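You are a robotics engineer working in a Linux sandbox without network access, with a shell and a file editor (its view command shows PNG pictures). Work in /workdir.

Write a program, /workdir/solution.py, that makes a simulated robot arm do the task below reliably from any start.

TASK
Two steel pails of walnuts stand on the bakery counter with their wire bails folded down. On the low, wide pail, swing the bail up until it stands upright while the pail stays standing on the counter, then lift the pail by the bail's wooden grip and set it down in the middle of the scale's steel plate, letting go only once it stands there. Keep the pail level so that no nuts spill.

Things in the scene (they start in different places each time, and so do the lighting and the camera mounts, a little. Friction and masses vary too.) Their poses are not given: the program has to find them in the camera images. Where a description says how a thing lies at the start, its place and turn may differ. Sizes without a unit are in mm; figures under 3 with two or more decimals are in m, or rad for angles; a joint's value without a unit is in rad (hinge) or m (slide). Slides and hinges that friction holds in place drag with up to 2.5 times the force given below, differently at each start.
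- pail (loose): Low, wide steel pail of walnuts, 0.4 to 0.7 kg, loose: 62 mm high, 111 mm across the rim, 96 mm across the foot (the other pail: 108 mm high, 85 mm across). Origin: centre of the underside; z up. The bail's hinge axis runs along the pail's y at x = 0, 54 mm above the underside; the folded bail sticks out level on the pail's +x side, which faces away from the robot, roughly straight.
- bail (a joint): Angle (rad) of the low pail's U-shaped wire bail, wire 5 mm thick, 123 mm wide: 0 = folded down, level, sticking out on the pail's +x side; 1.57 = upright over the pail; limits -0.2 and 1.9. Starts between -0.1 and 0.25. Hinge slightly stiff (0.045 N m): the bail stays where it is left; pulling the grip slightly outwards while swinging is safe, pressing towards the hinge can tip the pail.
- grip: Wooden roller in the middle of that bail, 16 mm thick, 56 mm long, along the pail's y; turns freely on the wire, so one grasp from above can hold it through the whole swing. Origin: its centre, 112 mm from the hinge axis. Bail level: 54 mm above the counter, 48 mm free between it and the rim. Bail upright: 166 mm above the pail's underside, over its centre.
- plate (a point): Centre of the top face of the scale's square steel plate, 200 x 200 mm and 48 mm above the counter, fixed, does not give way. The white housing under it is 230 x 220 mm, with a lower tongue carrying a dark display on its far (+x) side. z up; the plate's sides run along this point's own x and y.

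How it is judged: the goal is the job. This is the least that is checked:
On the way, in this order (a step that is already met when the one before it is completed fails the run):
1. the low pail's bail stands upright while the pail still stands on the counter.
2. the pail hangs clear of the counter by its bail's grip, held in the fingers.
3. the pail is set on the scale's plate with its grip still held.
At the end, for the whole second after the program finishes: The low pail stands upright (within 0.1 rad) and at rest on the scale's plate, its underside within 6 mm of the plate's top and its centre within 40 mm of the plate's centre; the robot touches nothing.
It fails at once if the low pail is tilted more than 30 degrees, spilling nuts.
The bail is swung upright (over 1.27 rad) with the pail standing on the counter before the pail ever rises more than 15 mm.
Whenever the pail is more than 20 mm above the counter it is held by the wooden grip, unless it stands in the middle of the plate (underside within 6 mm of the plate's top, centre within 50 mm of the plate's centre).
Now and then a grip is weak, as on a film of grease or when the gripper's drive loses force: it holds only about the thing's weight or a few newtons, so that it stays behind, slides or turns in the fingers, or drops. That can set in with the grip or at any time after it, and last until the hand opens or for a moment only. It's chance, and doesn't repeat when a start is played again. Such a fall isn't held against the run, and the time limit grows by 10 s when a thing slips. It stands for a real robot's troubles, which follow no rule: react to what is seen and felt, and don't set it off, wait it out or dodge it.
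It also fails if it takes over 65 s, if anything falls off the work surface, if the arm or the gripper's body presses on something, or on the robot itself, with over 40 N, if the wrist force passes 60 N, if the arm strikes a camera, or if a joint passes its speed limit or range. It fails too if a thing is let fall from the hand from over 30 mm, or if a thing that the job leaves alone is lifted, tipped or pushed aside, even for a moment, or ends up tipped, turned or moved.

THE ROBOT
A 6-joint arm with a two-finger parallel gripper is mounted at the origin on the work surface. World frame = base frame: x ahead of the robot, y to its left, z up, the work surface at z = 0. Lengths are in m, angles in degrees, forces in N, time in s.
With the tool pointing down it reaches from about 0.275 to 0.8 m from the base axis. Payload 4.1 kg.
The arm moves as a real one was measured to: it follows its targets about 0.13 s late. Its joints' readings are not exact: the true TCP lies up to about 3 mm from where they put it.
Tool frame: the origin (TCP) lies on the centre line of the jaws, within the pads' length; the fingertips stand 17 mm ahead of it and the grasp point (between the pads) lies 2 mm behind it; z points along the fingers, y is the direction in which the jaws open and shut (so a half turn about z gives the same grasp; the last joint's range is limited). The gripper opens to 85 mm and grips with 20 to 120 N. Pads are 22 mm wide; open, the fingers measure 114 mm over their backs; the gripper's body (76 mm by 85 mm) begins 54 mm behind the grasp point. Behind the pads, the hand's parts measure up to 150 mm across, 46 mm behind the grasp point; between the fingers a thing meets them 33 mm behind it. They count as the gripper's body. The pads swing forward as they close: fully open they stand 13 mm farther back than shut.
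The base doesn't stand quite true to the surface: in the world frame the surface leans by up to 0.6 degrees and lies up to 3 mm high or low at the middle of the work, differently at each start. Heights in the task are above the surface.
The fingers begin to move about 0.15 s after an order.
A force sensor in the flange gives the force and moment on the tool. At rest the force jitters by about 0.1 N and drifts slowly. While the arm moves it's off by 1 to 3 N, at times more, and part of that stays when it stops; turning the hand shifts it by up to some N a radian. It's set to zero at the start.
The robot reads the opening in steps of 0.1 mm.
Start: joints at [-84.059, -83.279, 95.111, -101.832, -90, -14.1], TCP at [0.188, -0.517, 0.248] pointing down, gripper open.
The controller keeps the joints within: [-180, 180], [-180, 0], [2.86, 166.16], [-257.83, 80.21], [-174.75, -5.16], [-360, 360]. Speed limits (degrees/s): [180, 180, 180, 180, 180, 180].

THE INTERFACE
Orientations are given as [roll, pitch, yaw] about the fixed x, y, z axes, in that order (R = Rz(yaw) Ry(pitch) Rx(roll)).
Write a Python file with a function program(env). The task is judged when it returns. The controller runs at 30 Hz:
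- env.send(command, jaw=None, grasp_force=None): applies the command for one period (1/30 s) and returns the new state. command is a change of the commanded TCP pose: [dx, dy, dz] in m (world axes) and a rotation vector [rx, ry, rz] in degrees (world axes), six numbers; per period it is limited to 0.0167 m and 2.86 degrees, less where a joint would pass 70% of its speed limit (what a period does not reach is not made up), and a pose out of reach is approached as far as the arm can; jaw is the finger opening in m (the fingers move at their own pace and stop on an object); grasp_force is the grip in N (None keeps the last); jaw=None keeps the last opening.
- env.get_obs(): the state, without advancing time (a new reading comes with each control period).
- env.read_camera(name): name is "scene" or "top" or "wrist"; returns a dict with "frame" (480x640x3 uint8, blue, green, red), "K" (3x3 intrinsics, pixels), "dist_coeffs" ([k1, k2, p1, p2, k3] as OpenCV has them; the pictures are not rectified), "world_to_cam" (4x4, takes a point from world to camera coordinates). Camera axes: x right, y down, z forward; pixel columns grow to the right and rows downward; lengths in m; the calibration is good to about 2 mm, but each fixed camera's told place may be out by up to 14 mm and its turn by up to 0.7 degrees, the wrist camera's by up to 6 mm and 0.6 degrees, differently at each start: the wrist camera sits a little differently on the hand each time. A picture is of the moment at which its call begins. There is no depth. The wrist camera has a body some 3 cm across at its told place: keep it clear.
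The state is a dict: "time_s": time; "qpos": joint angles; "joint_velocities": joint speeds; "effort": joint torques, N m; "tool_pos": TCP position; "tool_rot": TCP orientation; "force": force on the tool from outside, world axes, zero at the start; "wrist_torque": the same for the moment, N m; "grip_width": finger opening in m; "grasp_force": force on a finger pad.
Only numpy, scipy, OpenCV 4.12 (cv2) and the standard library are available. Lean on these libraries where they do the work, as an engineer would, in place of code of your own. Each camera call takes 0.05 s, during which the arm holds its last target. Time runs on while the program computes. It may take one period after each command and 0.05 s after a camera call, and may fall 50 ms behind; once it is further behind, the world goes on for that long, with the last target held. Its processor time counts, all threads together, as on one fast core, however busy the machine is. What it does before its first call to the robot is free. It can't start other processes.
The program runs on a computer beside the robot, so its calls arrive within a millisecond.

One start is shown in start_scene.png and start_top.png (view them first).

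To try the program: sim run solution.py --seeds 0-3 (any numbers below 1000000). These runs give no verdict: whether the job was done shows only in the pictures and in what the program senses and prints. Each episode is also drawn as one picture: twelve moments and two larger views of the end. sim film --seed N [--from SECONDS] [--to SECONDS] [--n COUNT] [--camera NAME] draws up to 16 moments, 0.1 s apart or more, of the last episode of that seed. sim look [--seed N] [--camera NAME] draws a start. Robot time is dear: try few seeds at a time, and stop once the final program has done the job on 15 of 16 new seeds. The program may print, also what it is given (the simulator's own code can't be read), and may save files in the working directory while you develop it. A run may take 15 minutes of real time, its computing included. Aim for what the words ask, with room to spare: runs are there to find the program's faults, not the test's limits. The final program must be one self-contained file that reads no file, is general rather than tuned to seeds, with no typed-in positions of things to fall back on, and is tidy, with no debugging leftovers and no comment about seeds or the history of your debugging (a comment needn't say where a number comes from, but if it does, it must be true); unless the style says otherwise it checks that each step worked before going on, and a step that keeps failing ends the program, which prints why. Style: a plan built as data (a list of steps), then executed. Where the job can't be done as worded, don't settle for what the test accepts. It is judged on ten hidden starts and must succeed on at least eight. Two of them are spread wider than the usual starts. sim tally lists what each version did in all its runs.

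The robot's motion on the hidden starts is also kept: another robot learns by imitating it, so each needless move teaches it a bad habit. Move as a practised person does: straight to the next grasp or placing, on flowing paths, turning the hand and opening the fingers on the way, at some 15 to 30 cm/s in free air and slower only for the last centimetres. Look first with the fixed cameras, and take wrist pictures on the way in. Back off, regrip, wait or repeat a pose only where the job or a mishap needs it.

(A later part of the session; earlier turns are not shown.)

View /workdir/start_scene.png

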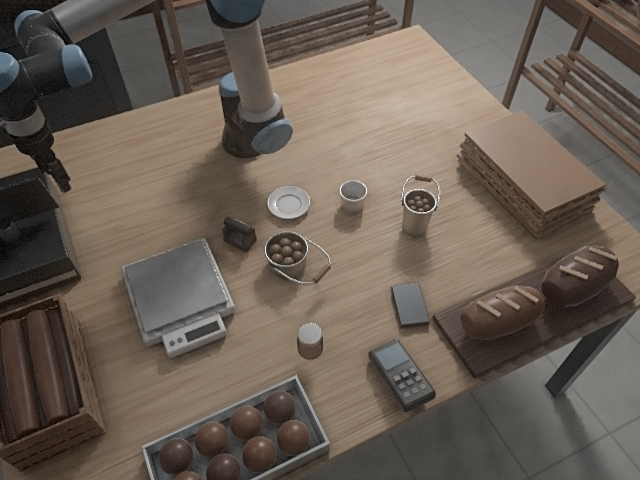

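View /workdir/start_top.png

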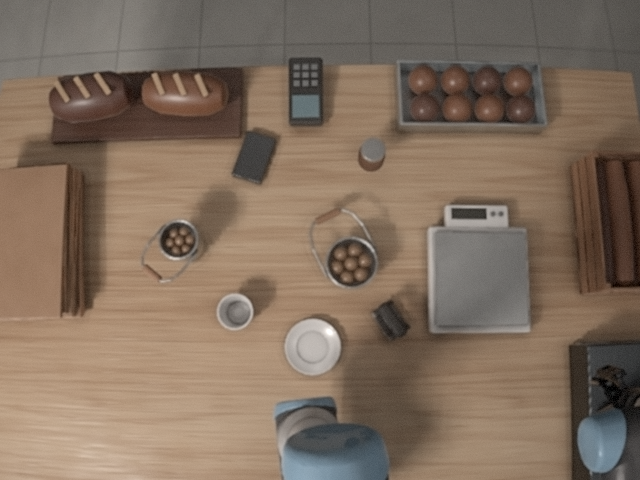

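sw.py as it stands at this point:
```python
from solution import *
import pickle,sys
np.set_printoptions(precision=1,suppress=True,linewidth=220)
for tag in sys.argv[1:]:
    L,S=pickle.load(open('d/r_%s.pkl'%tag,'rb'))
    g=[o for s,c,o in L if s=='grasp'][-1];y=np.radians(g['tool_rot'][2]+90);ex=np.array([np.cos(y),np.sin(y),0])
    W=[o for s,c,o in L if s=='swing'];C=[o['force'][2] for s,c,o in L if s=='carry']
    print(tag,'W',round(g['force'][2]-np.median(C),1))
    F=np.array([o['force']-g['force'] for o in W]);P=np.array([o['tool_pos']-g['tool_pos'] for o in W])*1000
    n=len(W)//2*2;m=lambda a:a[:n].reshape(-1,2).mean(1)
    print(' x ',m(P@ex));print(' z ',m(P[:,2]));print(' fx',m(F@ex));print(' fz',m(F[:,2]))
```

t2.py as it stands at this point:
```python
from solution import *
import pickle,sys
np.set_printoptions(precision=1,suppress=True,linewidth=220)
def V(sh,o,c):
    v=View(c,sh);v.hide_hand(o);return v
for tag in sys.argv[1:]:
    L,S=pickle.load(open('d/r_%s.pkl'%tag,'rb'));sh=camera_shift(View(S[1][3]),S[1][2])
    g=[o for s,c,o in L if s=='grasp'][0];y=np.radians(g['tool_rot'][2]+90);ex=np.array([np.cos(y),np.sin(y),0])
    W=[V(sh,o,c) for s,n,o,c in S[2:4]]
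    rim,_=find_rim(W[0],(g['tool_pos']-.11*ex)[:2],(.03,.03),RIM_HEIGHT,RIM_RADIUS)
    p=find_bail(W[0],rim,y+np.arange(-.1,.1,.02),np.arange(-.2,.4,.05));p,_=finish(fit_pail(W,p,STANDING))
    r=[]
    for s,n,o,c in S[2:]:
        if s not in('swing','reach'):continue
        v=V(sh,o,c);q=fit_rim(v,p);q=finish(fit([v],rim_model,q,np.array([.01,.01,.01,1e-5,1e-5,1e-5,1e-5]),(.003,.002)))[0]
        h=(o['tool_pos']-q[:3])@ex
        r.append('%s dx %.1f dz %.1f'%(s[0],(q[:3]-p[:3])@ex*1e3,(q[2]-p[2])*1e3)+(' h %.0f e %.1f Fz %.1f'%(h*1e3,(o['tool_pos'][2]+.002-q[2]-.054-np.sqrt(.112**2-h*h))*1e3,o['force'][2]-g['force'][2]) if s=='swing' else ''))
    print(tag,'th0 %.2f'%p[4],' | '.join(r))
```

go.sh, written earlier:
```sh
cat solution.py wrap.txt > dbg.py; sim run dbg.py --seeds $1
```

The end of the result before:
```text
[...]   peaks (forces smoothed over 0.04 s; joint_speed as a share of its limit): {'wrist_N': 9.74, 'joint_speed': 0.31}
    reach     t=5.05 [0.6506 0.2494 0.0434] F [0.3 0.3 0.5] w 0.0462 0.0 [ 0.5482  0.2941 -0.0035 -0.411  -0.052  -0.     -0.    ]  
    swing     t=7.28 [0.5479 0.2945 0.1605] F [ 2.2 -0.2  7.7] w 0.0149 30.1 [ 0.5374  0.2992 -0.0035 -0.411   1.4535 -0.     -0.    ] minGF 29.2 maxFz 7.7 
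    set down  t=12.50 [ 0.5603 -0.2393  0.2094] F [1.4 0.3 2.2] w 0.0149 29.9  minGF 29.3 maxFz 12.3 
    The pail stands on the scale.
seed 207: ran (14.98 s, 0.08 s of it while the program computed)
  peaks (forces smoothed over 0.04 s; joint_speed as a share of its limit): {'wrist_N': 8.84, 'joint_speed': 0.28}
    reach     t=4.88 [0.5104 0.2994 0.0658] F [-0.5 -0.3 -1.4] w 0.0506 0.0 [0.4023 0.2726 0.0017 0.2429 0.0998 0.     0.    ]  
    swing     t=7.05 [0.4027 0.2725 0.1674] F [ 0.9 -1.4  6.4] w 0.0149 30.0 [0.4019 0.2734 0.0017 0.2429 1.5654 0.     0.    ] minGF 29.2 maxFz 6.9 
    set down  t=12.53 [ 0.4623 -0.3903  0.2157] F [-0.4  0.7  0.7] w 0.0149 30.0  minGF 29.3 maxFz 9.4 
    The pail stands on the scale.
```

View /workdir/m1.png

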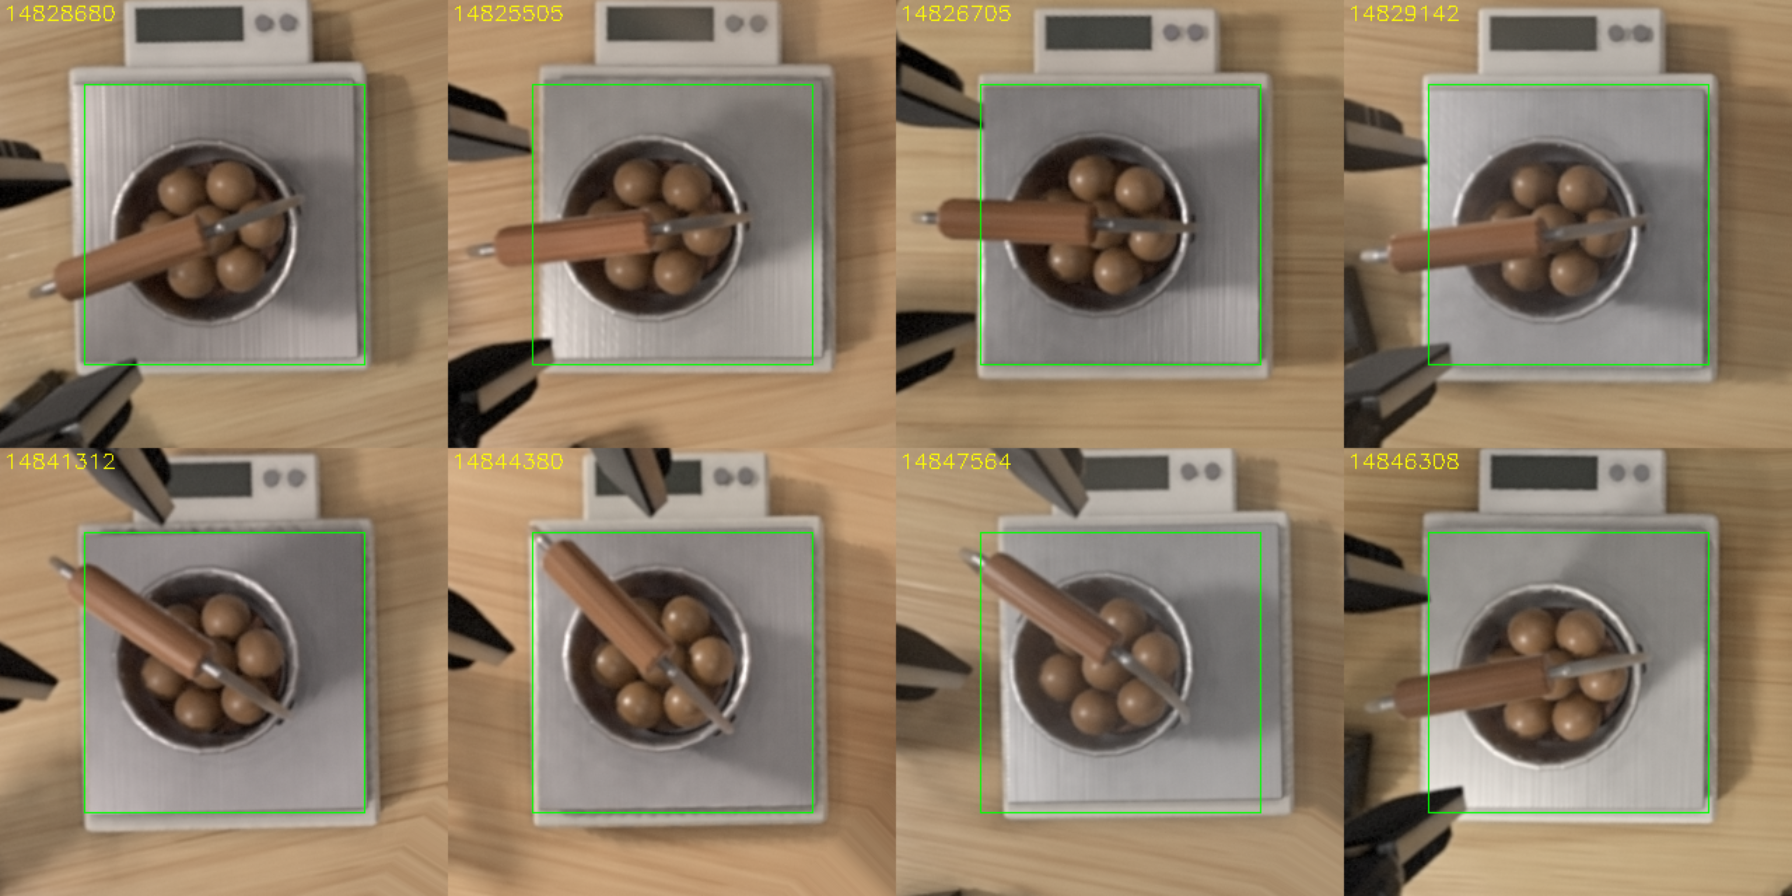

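```bash
cd /workdir; sim film --seed 206 --from 5.5 --to 13 --n 16 --camera scene; cp $(ls -t pics/part_*_206.png | head -1) m2.png; sim run solution.py --seeds 208-215 | tee o2.txt | grep -v picture; python3 - <<'E'
import cv2,numpy as np,re
F=re.findall(r'picture: (\S+)',open('/workdir/o2.txt').read())
I=[cv2.resize(cv2.imread(f)[675:],None,fx=.8,fy=.8,interpolation=cv2.INTER_AREA) for f in F]
cv2.imwrite('/workdir/m1.png',np.vstack([np.hstack(I[i:i+2]) for i in range(0,8,2)]))
E
sh go.sh 7 "('carry',6),('carry',50)" | grep -v " fit "
```

View /workdir/m1.png

View /workdir/m2.png

```text
picture: /workdir/pics/part_2_206.png
seed 208: ran (12.16 s, 0.09 s of it while the program computed)
  peaks (forces smoothed over 0.04 s; joint_speed as a share of its limit): {'wrist_N': 12.91, 'joint_speed': 0.22}
  printed:
    The pail stands on the scale.
seed 209: ran (12.93 s, 0.07 s of it while the program computed)
  peaks (forces smoothed over 0.04 s; joint_speed as a share of its limit): {'wrist_N': 10.0, 'joint_speed': 0.29}
  printed:
    The pail stands on the scale.
seed 210: ran (12.7 s, 0.1 s of it while the program computed)
  peaks (forces smoothed over 0.04 s; joint_speed as a share of its limit): {'wrist_N': 18.75, 'joint_speed': 0.25}
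  printed:
    The pail stands on the scale.
seed 211: ran (14.77 s, 0.11 s of it while the program computed)
  peaks (forces smoothed over 0.04 s; joint_speed as a share of its limit): {'wrist_N': 10.0, 'joint_speed': 0.28}
  printed:
    The pail stands on the scale.
seed 212: ran (13.17 s, 0.07 s of it while the program computed)
  peaks (forces smoothed over 0.04 s; joint_speed as a share of its limit): {'wrist_N': 14.82, 'joint_speed': 0.22}
  printed:
    The pail stands on the scale.
seed 213: ran (15.55 s, 0.08 s of it while the program computed)
  peaks (forces smoothed over 0.04 s; joint_speed as a share of its limit): {'wrist_N': 11.25, 'joint_speed': 0.3}
  printed:
    The pail stands on the scale.
seed 214: ran (14.92 s, 0.06 s of it while the program computed)
  peaks (forces smoothed over 0.04 s; joint_speed as a share of its limit): {'wrist_N': 14.09, 'joint_speed': 0.31}
  printed:
    The pail stands on the scale.
seed 215: ran (15.46 s, 0.09 s of it while the program computed)
  peaks (forces smoothed over 0.04 s; joint_speed as a share of its limit): {'wrist_N': 13.1, 'joint_speed': 0.28}
  printed:
    The pail stands on the scale.
8 run
seed 7: ran (21.03 s, 0.5 s of it while the program computed)
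  peaks (forces smoothed over 0.04 s; joint_speed as a share of its limit): {'wrist_N': 12.02, 'joint_speed': 0.28}
  printed:
    reach     t=4.47 [0.5578 0.1095 0.063 ] F [ 1.5 -0.4 -0.3] w 0.0506 0.0 [ 0.4463  0.1141  0.0011 -0.0416  0.0796  0.     -0.    ]  
    swing     t=6.67 [0.4442 0.1142 0.1647] F [ 2.4 -0.6  7.9] w 0.0149 30.0 [ 0.4225  0.1155  0.0011 -0.0416  1.3751  0.     -0.    ] minGF 29.2 maxFz 7.9 
    Step 'check bail' failed: the bail does not stand upright.
    swing     t=7.60 [0.4233 0.1151 0.1666] F [ 1.5 -0.1 12.4] w 0.0149 30.5 [ 0.4225  0.1162  0.0011 -0.0416  1.5631  0.     -0.    ] minGF 30.0 maxFz 12.4 
    INJECT
    carry     t=8.08 [0.4224 0.1151 0.1866] F [-0.8  0.2 -0.3] w 0.0258 0.0  minGF 0.0 maxFz 12.5 
    Step 'carry' failed: the wooden grip slipped out of the fingers.
    find again t=9.25 [0.4226 0.1151 0.2655] F [ 0.  -0.8 -0.7] w 0.0519 0.0 [ 0.4203  0.1179  0.0007 -0.0284  1.5629 -0.      0.    ]  
    reach     t=10.75 [0.4212 0.1181 0.1648] F [-0.5 -1.1 -0. ] w 0.0642 0.0 [ 0.4203  0.1181  0.0001 -0.0306  1.5622 -0.      0.    ]  
    swing     t=11.15 [0.4213 0.1181 0.1641] F [ 0.  -0.6  2.1] w 0.0149 29.1 [ 0.4203  0.1181  0.0001 -0.0306  1.5622 -0.      0.    ] minGF 0.0 maxFz 0.0 
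    INJECT
    carry     t=13.05 [ 0.4703 -0.114   0.264 ] F [-0.5 -0.5 -0.5] w 0.0258 0.0  minGF 0.0 maxFz 1.8 
    Step 'carry' failed: the wooden grip slipped out of the fingers.
    find again t=15.00 [ 0.5361 -0.1466  0.3457] F [ 0.1 -0.9 -0.7] w 0.0519 0.0 [ 0.4693 -0.1139  0.     -0.0306  1.5622 -0.      0.    ]  
    Step 'find again' failed: the pail is not seen near the hand.
    find again t=16.57 [ 0.596  -0.1484  0.3459] F [-0.4 -0.3  0. ] w 0.0519 0.0 [ 0.4693 -0.1139  0.     -0.0306  1.5622 -0.      0.    ]  
    Step 'find again' failed: the pail is not seen near the hand.
    find again t=18.10 [ 0.6559 -0.1503  0.3458] F [-0.1 -0.9  0.1] w 0.0519 0.0 [ 0.4693 -0.1139  0.     -0.0306  1.5622 -0.      0.    ]  
    Step 'find again' failed: the pail is not seen near the hand.
    find again t=19.62 [ 0.7159 -0.1521  0.3458] F [-0.9 -0.6 -0.3] w 0.0519 0.0 [ 0.4693 -0.1139  0.     -0.0306  1.5622 -0.      0.    ]  
    Step 'find again' failed: the pail is not seen near the hand.
    Giving up: 'find again' failed 4 times.
    tag 14925093
seed 7 drawn, picture: /workdir/pics/film_69_7.png
1 run
```

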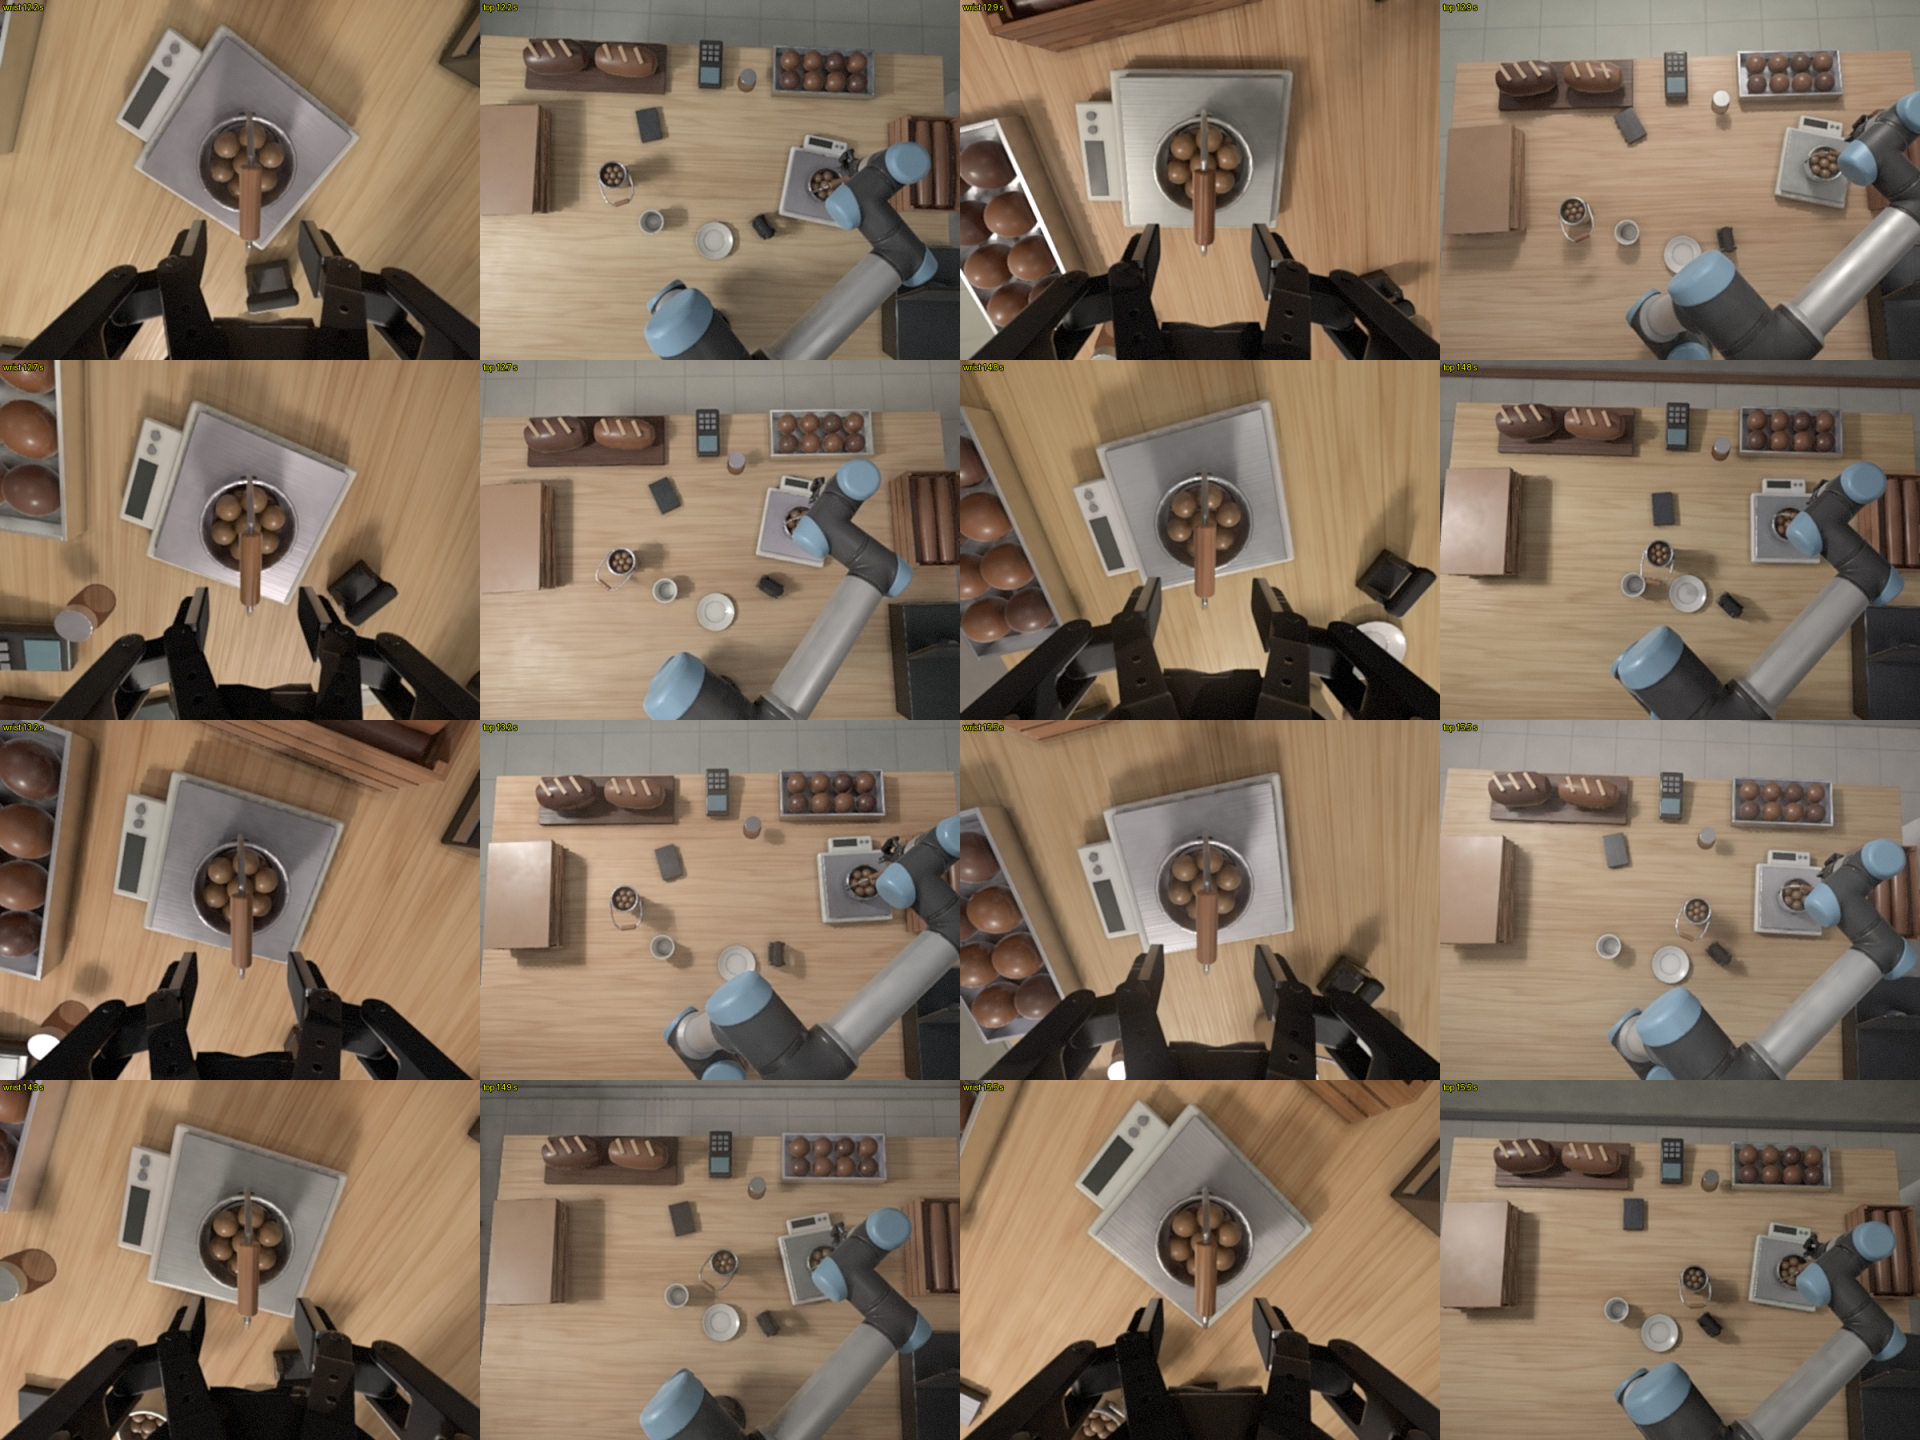

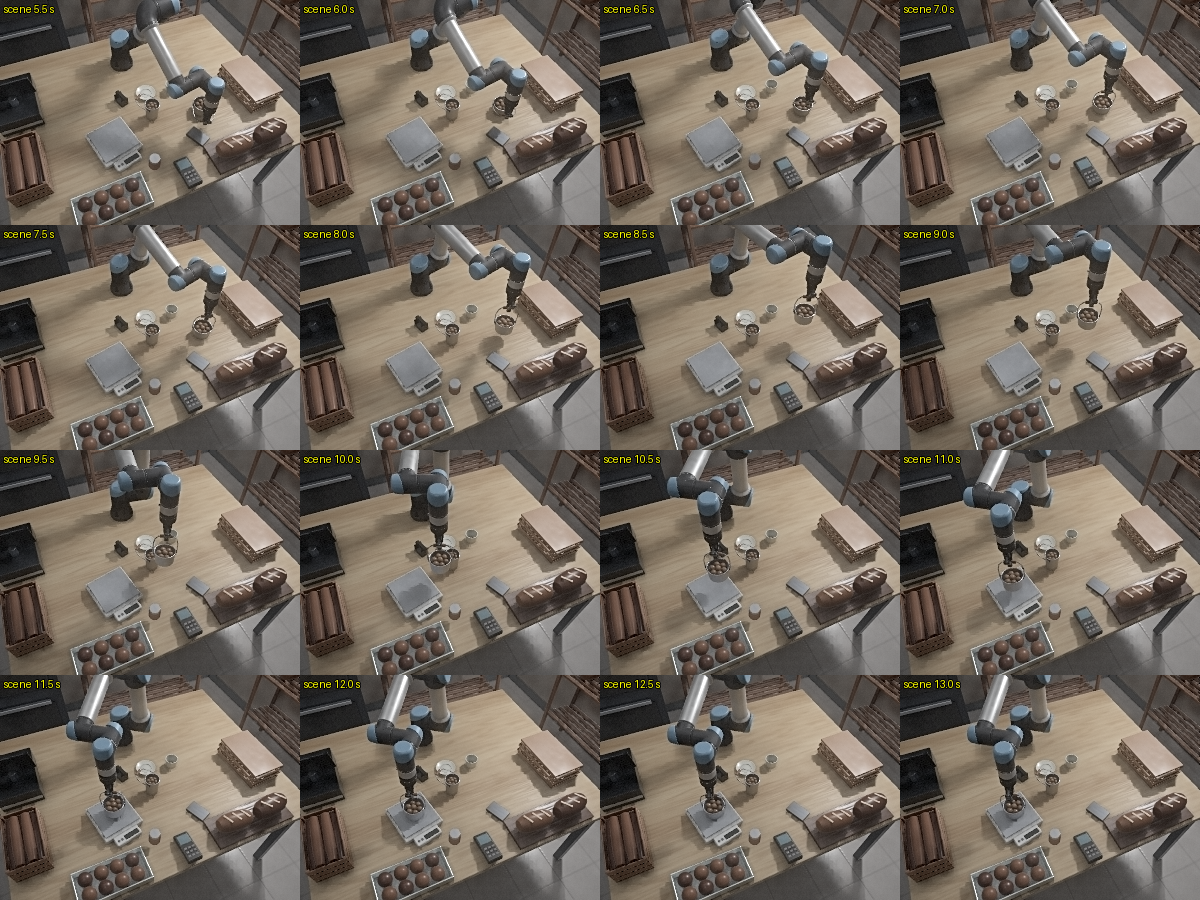

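```bash
cd /workdir; python3 sw.py 14925093 14847564 | cut -c1-230;  python3 t2.py 14847564; python3 - <<'E'
import pickle,cv2,numpy as np
L,S=pickle.load(open('d/r_14925093.pkl','rb'))
I=[c['frame'] for s,n,o,c in S if s=='swing'][:3]+[c['frame'] for s,n,o,c in S if s=='find again'][1:4]
cv2.imwrite('m1.png',np.vstack([np.hstack(I[:3]),np.hstack(I[3:])]))
S2=S[:7];pickle.dump(([l for l in L if l[2]['time_s']<6.7],S2),open('d/r_7.pkl','wb'))
E
python3 t2.py 7
```

View /workdir/m1.png

```text
14925093 W 6.3
 x  [136.8 136.8 136.9 137.  136.8 136.1 134.8 132.4 129.  124.6 119.2 112.9 105.9  98.1  85.1  78.6  69.8  60.   50.3  37.5  33.   28.6  25.4  23.8  23.1  23.1  23.1  23.   22.9  22.1  20.1  17.1  13.4   9.6   6.2   3.9
   2.8   2.3   2.1]
 z  [-102.1 -102.  -101.3  -99.5  -96.2  -91.1  -84.1  -75.7  -66.4  -57.1  -48.1  -39.5  -31.6  -24.4  -14.8  -11.    -6.9   -3.3   -0.5    1.6    1.9    1.8    1.4    1.     0.7    0.6    0.5    0.5    0.5    0.7    0.9
    1.3    1.8    2.1    2.3    2.4    2.4    2.4    2.4]
 fx [ 0.2 -0.1 -0.3 -0.7 -0.6  0.   1.2  0.4  1.6  1.7  0.6  1.6  1.9  1.7 -0.6  1.7  0.4  0.9  1.2  0.2  0.4  0.3  0.8  1.   0.7  2.3  2.3  2.8  3.5  3.3  2.4  2.7  2.3  1.9  2.5  1.2  1.7  1.1  1.4]
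 fz [-0.8 -2.5 -2.5 -3.6 -3.9 -4.9 -3.7 -4.4 -4.4 -3.3 -2.2 -4.5 -4.4 -3.3 -3.  -3.1 -3.4 -3.5 -3.7 -3.  -2.4 -4.  -4.1 -3.2  0.2  4.6  5.9  5.7  5.8  6.2  6.1  7.2  8.2  9.5  9.2  9.1 10.   9.8 10.3]
14847564 W 6.1
 x  [   0.     0.     0.2    0.5    0.7    0.7    0.2   -1.1   -3.2   -6.4  -10.6  -15.7  -21.7  -28.5  -36.   -46.9  -56.3  -63.8  -73.2  -83.   -94.5 -102.3 -106.4 -109.6 -111.2 -111.9 -112.2]
 z  [  0.    0.1   0.7   2.5   5.8  11.   18.1  26.7  36.4  46.3  56.   65.3  74.1  82.3  89.8  98.4 104.5 108.2 111.9 114.9 117.3 118.2 118.1 117.8 117.8 117.8 117.8]
 fx [ 0.  -0.2 -0.5 -0.7 -0.6 -0.4  0.4  0.8 -0.3  0.4  0.4  2.1  0.4  0.4  1.4  0.1  1.7  1.8  0.7  1.7  1.   1.4  1.8  1.4  1.3  1.5  1.8]
 fz [-0.3 -1.2 -1.6 -2.4 -3.7 -3.  -4.  -2.2 -2.8 -3.3 -2.7 -2.7 -1.5 -1.2 -2.3 -3.  -3.8 -1.6 -2.1 -2.1 -3.1 -2.6 -2.7  1.5  3.8  6.   6.2]
14847564 th0 -0.05 r dx -0.8 dz -0.4 | r dx 0.0 dz -0.3 | s dx -1.0 dz 1.4 h 71 e 0.9 Fz -1.4 | s dx -1.9 dz 1.7 h 24 e -0.4 Fz -2.2 | s dx -13.4 dz 1.8 h 13 e -1.1 Fz 7.3
7 th0 0.08 r dx -0.4 dz 0.2 | r dx -0.1 dz -0.6 | s dx -1.5 dz -1.8 h 72 e 4.9 Fz 0.3 | s dx -4.1 dz -1.4 h 27 e 3.8 Fz -1.4 | s dx -23.9 dz -1.1 h 22 e 2.8 Fz 8.0
```

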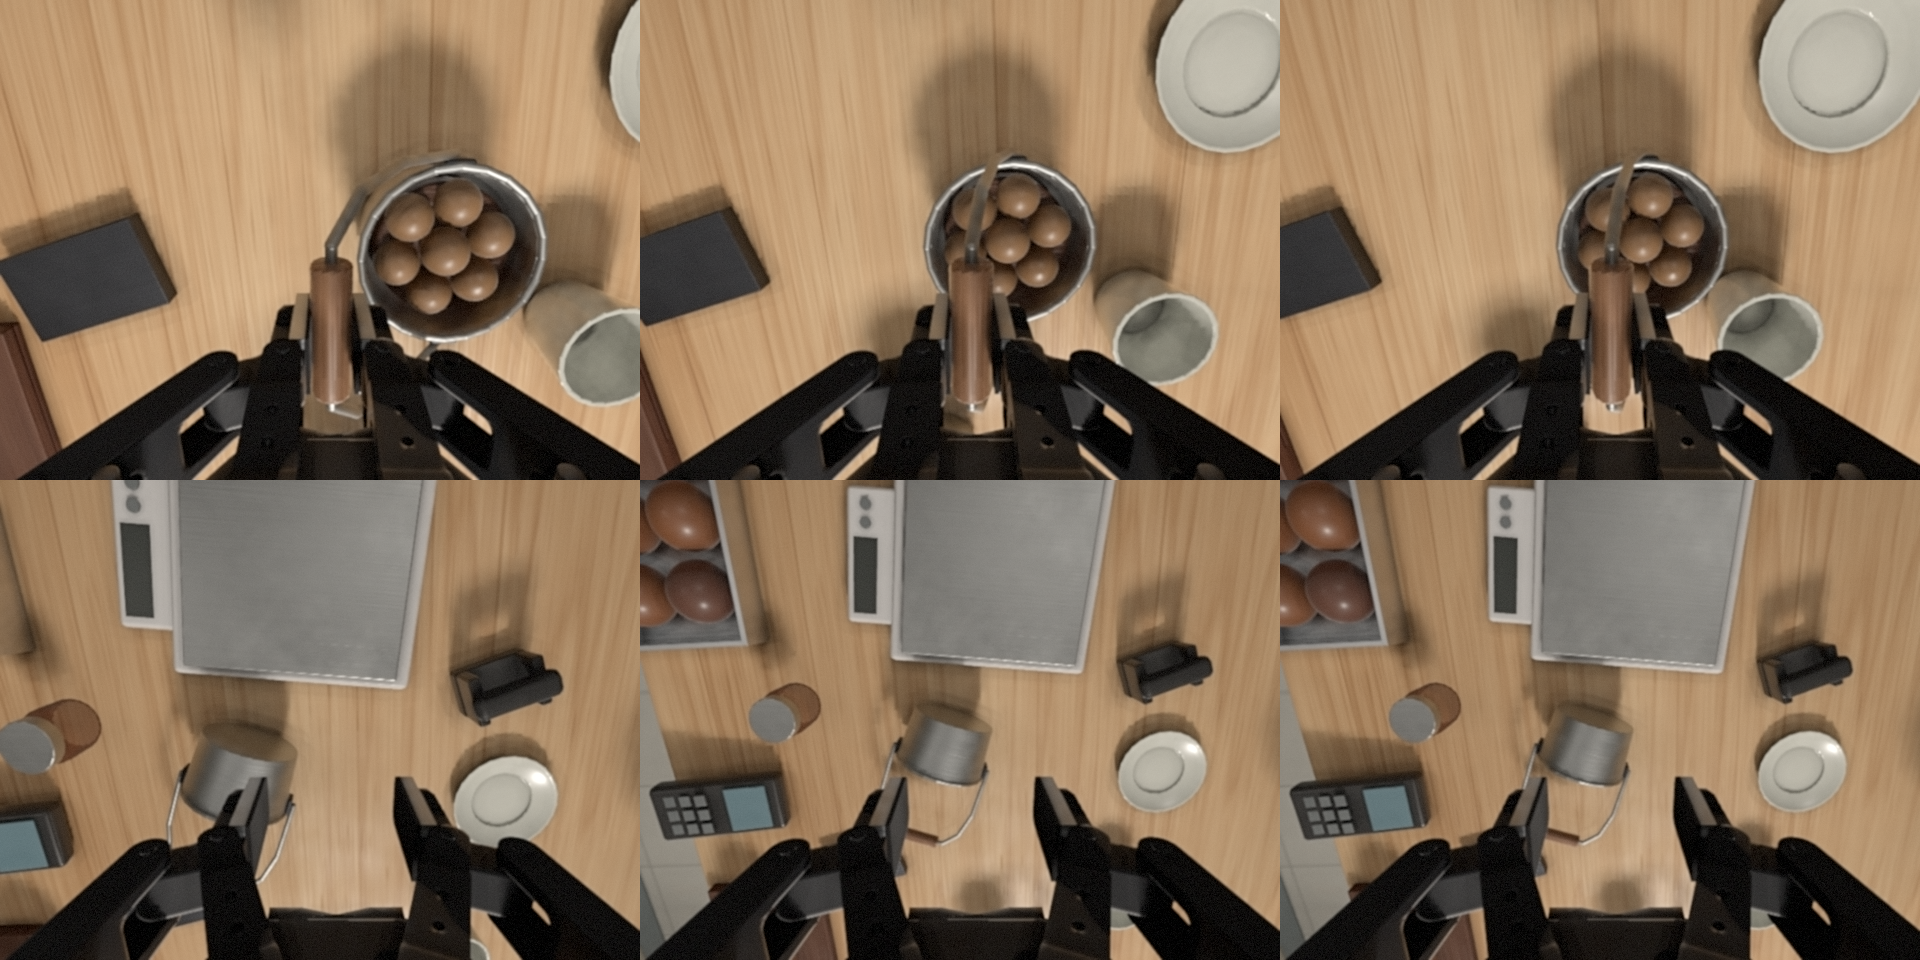

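```bash
cd /workdir; mkdir -p dev; mv t.py t2.py t3.py t4.py ba.py vis*.py rest.py grab.py dbg*.py ed.py fin.py lg.py sw.py wrap.txt go.sh o?.txt m?.png d dev/; rm -rf __pycache__; python3 -m pyflakes solution.py 2>&1 | head -3; grep -n "print\|open(\|seed" solution.py; sed -n '19,57p;292,420p' solution.py; sim tally | tail -25
```

```text
696:            print(f"Step '{name}' failed: {reason}.")
698:                print(f"Giving up: '{name}' failed {MAX_FAILURES} times.")
701:    print("The pail stands on the scale.")
# ---------------------------------------------------------------- the things

RIM_RADIUS, RIM_HEIGHT = 0.0525, 0.061          # centre line of the low pail's rolled rim
FOOT_RADIUS = 0.048
TALL_RIM_RADIUS, TALL_HEIGHT = 0.040, 0.108
HINGE_HEIGHT, BAIL_RADIUS, UPRIGHT = 0.054, 0.112, np.pi / 2
RIM_TUBE, WIRE_RADIUS, GRIP_RADIUS = 0.003, 0.0025, 0.008
# Corners of one half of the bail: (distance from the hinge axis, distance along it).
WIRE_CORNERS = np.array([[0.010, 0.059], [0.0615, 0.059], [0.094, 0.051], [0.112, 0.035]])
PLATE_HEIGHT, PLATE_HALF = 0.048, 0.100
HOUSING_HALF, HOUSING_HEIGHT, TONGUE_HALF = np.array([0.115, 0.110]), 0.038, 0.075
WORK_AREA = (0.50, 0.0), (0.34, 0.62)           # centre and half size of the searched counter
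UP = np.array([0.0, 0.0, 1.0])

# A pail's pose is (x, y, z, yaw, bail angle, roll, pitch), a scale's (x, y, yaw).
YAW, BAIL = 3, 4
STANDING = np.array([0.01, 0.01, 0.005, 0.1, 0.2, 0.0005, 0.0005])   # how well a first guess is known
SLID = np.array([0.01, 0.01, 0.005, 1e-5, 1e-5, 1e-5, 1e-5])
LEANING = np.array([0.01, 0.01, 0.02, 0.2, 0.2, 0.05, 0.05])

RIM_CONTRAST = 0.1                              # the least that counts as a rim

# ---------------------------------------------------------------- the hand

PAD_HALF, OPEN_TIP, SHUT_TIP = 0.011, 0.004, 0.017   # pad half width; fingertips ahead of the TCP
GRASP_POINT = 0.002                             # behind the TCP
JAW_OPEN, JAW_WIDE = 0.052, 0.070               # beside the rim; where the rim is not in the way
GRIP_FORCE = 30.0
BUMP = 12.0                                     # upward force at which a reach is broken off
PERIOD, MAX_STEP, MAX_TURN, ARM_LAG = 1 / 30, 0.016, np.radians(2.8), 0.13
FREE_SPEED, SWING_SPEED, CARRY_SPEED = 0.30, 0.16, 0.27
CREEP_SPEED, TOUCH_SPEED = 0.038, 0.022         # over the last 27 mm down to the plate; at the very end
OVER_CLUTTER, OVER_TALL_PAIL = 0.100, 0.155     # carrying heights of the pail's underside
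OUTWARD_PULL, LEAN = 0.0012, 0.0003             # the swing starts outside its circle and ends inside it
GIVE_PULL, GIVE_PUSH = 0.0012, 0.0005           # m/s for each newton of unwanted force along the bail
LEVEL_ENOUGH = 0.12                             # bail angle from upright at which the pail may be lifted
LIGHT_TOUCH, FIRM_TOUCH = 2.5, 9.0              # less than the lightest pail weighs; more than the heaviest
PENDULUM_PERIOD = 0.75                          # speed ramps of this length leave no swing behind

    pose and, for each stroke, whether it lies on its feature in one of the views."""
    pose = start
    for reach in reaches:
        matches = [match(view, *model(pose, view), reach) for view in views]

        def misses(trial):
            return np.array([((view.project(model(trial, view)[0][:, 0]) - pixels) * normal).sum(1) * found
                             for view, (found, pixels, normal) in zip(views, matches)])

        def residuals(scaled):
            miss = misses(start + scaled * spread).ravel()
            return np.concatenate([miss / (1 + miss ** 2) ** 0.25, scaled])

        pose = start + spread * least_squares(residuals, (pose - start) / spread, max_nfev=4).x
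        yield
    found = np.array([m[0] for m in matches])
    return pose, (found & (np.abs(misses(pose)) < 2.0)).any(0)


def fit_pail(views, guess, spread):
    """Like fit, but returns the pose and whether the pictures bear out the rim, the wire and the roller."""
    pail, agrees = yield from fit(views, pail_model, guess, spread, (0.007, 0.005, 0.003, 0.002))
    rim, wire, roller = (part.mean() for part in np.split(agrees, np.cumsum([len(RIM), len(WIRE)])))
    return pail, rim > 0.35 and wire > 0.05 and roller > 0.3


def fit_rim(view, guess):
    """The pose moved, without turning, onto the rim in the picture, or None if no rim is near."""
    rim, contrast = find_rim(view, guess[:2], (0.04, 0.04), guess[2] + RIM_HEIGHT, RIM_RADIUS)
    if contrast < RIM_CONTRAST:
        return None
    return finish(fit([view], rim_model, np.concatenate([rim[:2], guess[2:]]), SLID, (0.003, 0.002)))[0]


def finish(work):
    """Run a generator to its end and return its result."""
    try:
        while True:
            next(work)
    except StopIteration as end:
        return end.value


# ---------------------------------------------------------------- moving

def tool_to_world(state, points):
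    return Rotation.from_euler("xyz", state["tool_rot"], degrees=True).apply(points) + state["tool_pos"]


class Ease:
    """Progress from 0 to 1 over time: steady for `cruise` seconds, rounded off by each ramp."""

    def __init__(self, cruise, *ramps):
        tick = 0.005
        speed = reduce(np.convolve, [np.ones(max(1, round(span / tick))) for span in (cruise, *ramps)])
        self.progress = np.concatenate([[0.0], np.cumsum(speed) / speed.sum()])
        self.times = tick * np.arange(len(self.progress))
        self.duration = self.times[-1]

    def __call__(self, t):
        return np.interp(t, self.times, self.progress)

    def time_at(self, progress):
        return np.interp(progress, self.progress, self.times)


class Arm:
    """The arm with the tool pointing down. A hand pose is (x, y, z, yaw)."""

    def __init__(self, env):
        self.env = env
        self.state = env.get_obs()
        self.target = np.array([*self.state["tool_pos"], np.radians(self.state["tool_rot"][2])])
        self.camera_shift = np.zeros(3)

    @property
    def position(self):
        return np.array(self.state["tool_pos"])

    @property
    def force(self):
        return np.array(self.state["force"])

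    def step(self, pose=None, jaw=None):
        """Head for the pose for one period."""
        change = np.zeros(4) if pose is None else pose - self.target
        change /= max(1.0, np.linalg.norm(change[:3]) / MAX_STEP, abs(change[3]) / MAX_TURN)
        self.target = self.target + change
        self.state = self.env.send([*change[:3], 0.0, 0.0, np.degrees(change[3])], jaw=jaw, grasp_force=GRIP_FORCE)

    def ticks(self, duration):
        """The time since the start, once for each period of a move."""
        for count in range(1, int(np.ceil(duration / PERIOD)) + 1):
            yield count * PERIOD

    def wait(self, duration):
        for _ in self.ticks(duration):
            self.step()

    def move(self, offset, speed=0.2):
        start, ease = self.target, Ease(np.linalg.norm(offset) / speed, 0.25, 0.1)
        for t in self.ticks(ease.duration + ARM_LAG):
            self.step(start + ease(t) * np.append(offset, 0.0))

    def open_jaw(self):
        """Order the fingers open and wait until they are clear of the roller."""
        for _ in self.ticks(1.0):
            self.step(jaw=JAW_OPEN)
            if self.state["grip_width"] > 4 * GRIP_RADIUS:
                return

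    def close_jaw(self):
        widths = []
        for t in self.ticks(1.0):
            self.step(jaw=0.0)
            widths.append(self.state["grip_width"])
            if t > 0.2 and np.ptp(widths[-3:]) < 0.0003:
                return

    def holds_grip(self):
        return abs(self.state["grip_width"] - 2 * GRIP_RADIUS) < 0.005

    def wrist_view(self):
        """A wrist picture, corrected for the camera's mount, with the hand masked out."""
        state = self.env.get_obs()
        view = View(self.env.read_camera("wrist"), self.camera_shift)
        view.hide_hand(state)
        return view

versions 1-7: 15 runs
version 8, dbg.py: 1 runs, on seeds 6; peak wrist force 12 N, highest fall 100 mm, largest shift of a thing to be left alone 203 mm
version 9, dbg.py: 8 runs, on seeds 100-107; peak wrist force 16 N, highest fall 0 mm, largest shift of a thing to be left alone 0 mm
version 10, dbg.py: 3 runs, on seeds 100,103-104; peak wrist force 16 N, highest fall 0 mm, largest shift of a thing to be left alone 0 mm
version 11, dbg.py: 7 runs, on seeds 104,108-113; peak wrist force 14 N, highest fall 0 mm, largest shift of a thing to be left alone 0 mm
version 12, dbg.py: 4 runs, on seeds 100,108,112-113; peak wrist force 14 N, highest fall 0 mm, largest shift of a thing to be left alone 0 mm
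version 13, dbg.py: 6 runs, on seeds 100,112,114-117; peak wrist force 16 N, highest fall 0 mm, largest shift of a thing to be left alone 0 mm
version 14, dbg2.py: 1 runs, on seeds 109; peak wrist force 50 N, highest fall 0 mm, largest shift of a thing to be left alone 0 mm
version 15, dbg2.py: 1 runs, on seeds 109; peak wrist force 36 N, highest fall 0 mm, largest shift of a thing to be left alone 0 mm
version 16, dbg.py: 6 runs, on seeds 118-123; peak wrist force 16 N, highest fall 0 mm, largest shift of a thing to be left alone 0 mm
version 17, dbg.py: 8 runs, on seeds 200-207; peak wrist force 14 N, highest fall 0 mm, largest shift of a thing to be left alone 0 mm
version 18, solution.py as it stands: 8 runs, on seeds 208-215; peak wrist force 19 N, highest fall 0 mm, largest shift of a thing to be left alone 0 mm
version 19, dbg.py: 1 runs, on seeds 7; peak wrist force 12 N, highest fall 36 mm, largest shift of a thing to be left alone 0 mm
```

```bash
cd /workdir; sim tally | head -20
```

View /workdir/pics/film_16_6.png

```text
versions 1-7: 15 runs
version 8, dbg.py: 1 runs, on seeds 6; peak wrist force 12 N, highest fall 100 mm, largest shift of a thing to be left alone 203 mm
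version 9, dbg.py: 8 runs, on seeds 100-107; peak wrist force 16 N, highest fall 0 mm, largest shift of a thing to be left alone 0 mm
version 10, dbg.py: 3 runs, on seeds 100,103-104; peak wrist force 16 N, highest fall 0 mm, largest shift of a thing to be left alone 0 mm
version 11, dbg.py: 7 runs, on seeds 104,108-113; peak wrist force 14 N, highest fall 0 mm, largest shift of a thing to be left alone 0 mm
version 12, dbg.py: 4 runs, on seeds 100,108,112-113; peak wrist force 14 N, highest fall 0 mm, largest shift of a thing to be left alone 0 mm
version 13, dbg.py: 6 runs, on seeds 100,112,114-117; peak wrist force 16 N, highest fall 0 mm, largest shift of a thing to be left alone 0 mm
version 14, dbg2.py: 1 runs, on seeds 109; peak wrist force 50 N, highest fall 0 mm, largest shift of a thing to be left alone 0 mm
version 15, dbg2.py: 1 runs, on seeds 109; peak wrist force 36 N, highest fall 0 mm, largest shift of a thing to be left alone 0 mm
version 16, dbg.py: 6 runs, on seeds 118-123; peak wrist force 16 N, highest fall 0 mm, largest shift of a thing to be left alone 0 mm
version 17, dbg.py: 8 runs, on seeds 200-207; peak wrist force 14 N, highest fall 0 mm, largest shift of a thing to be left alone 0 mm
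version 18, solution.py as it stands: 8 runs, on seeds 208-215; peak wrist force 19 N, highest fall 0 mm, largest shift of a thing to be left alone 0 mm
version 19, dbg.py: 1 runs, on seeds 7; peak wrist force 12 N, highest fall 36 mm, largest shift of a thing to be left alone 0 mm
```

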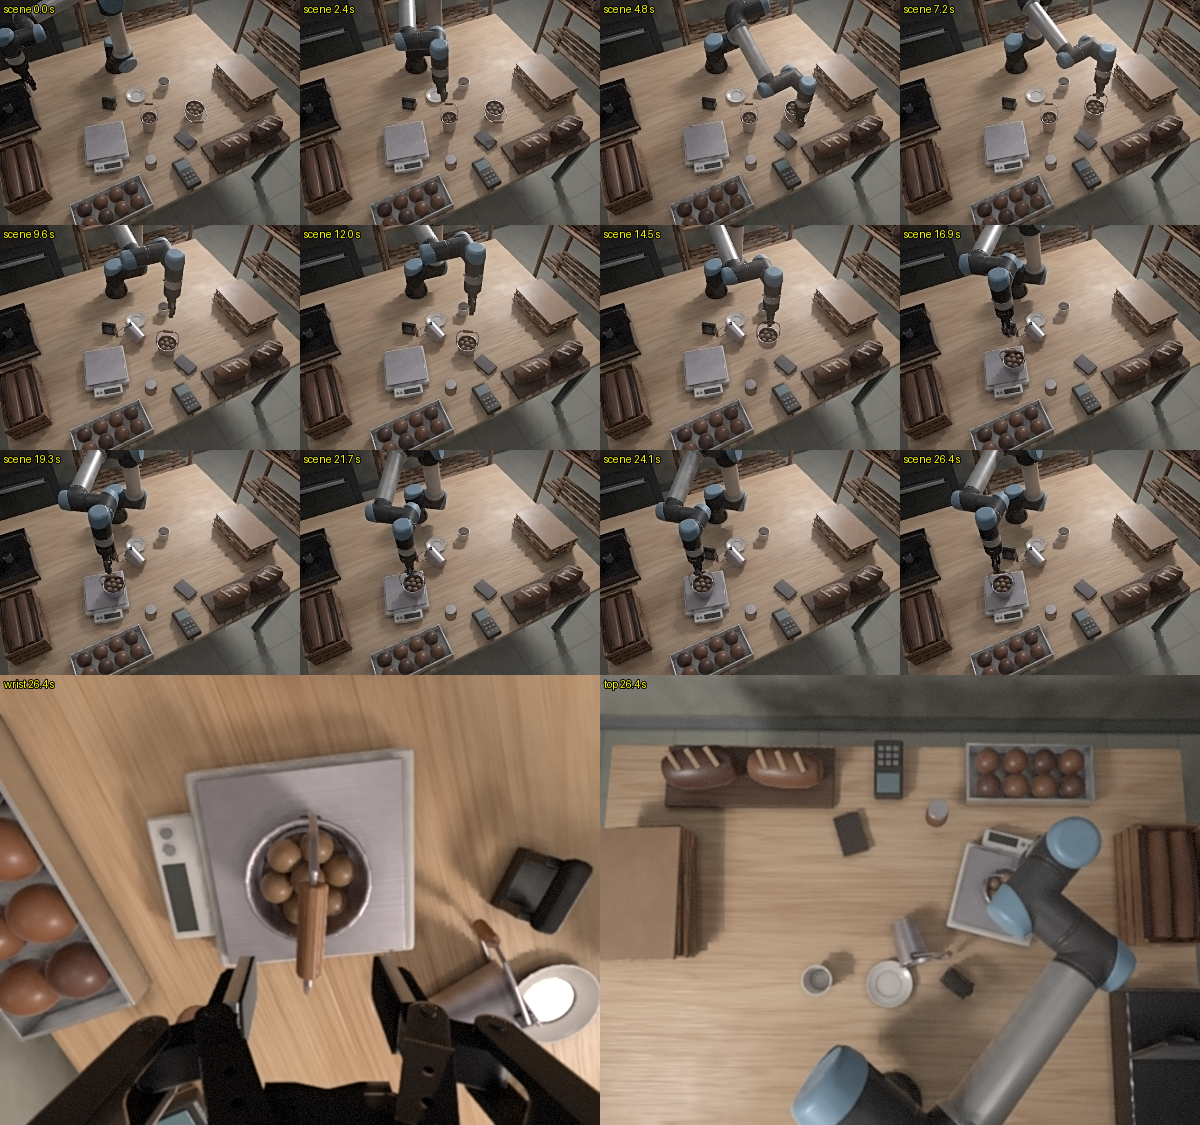

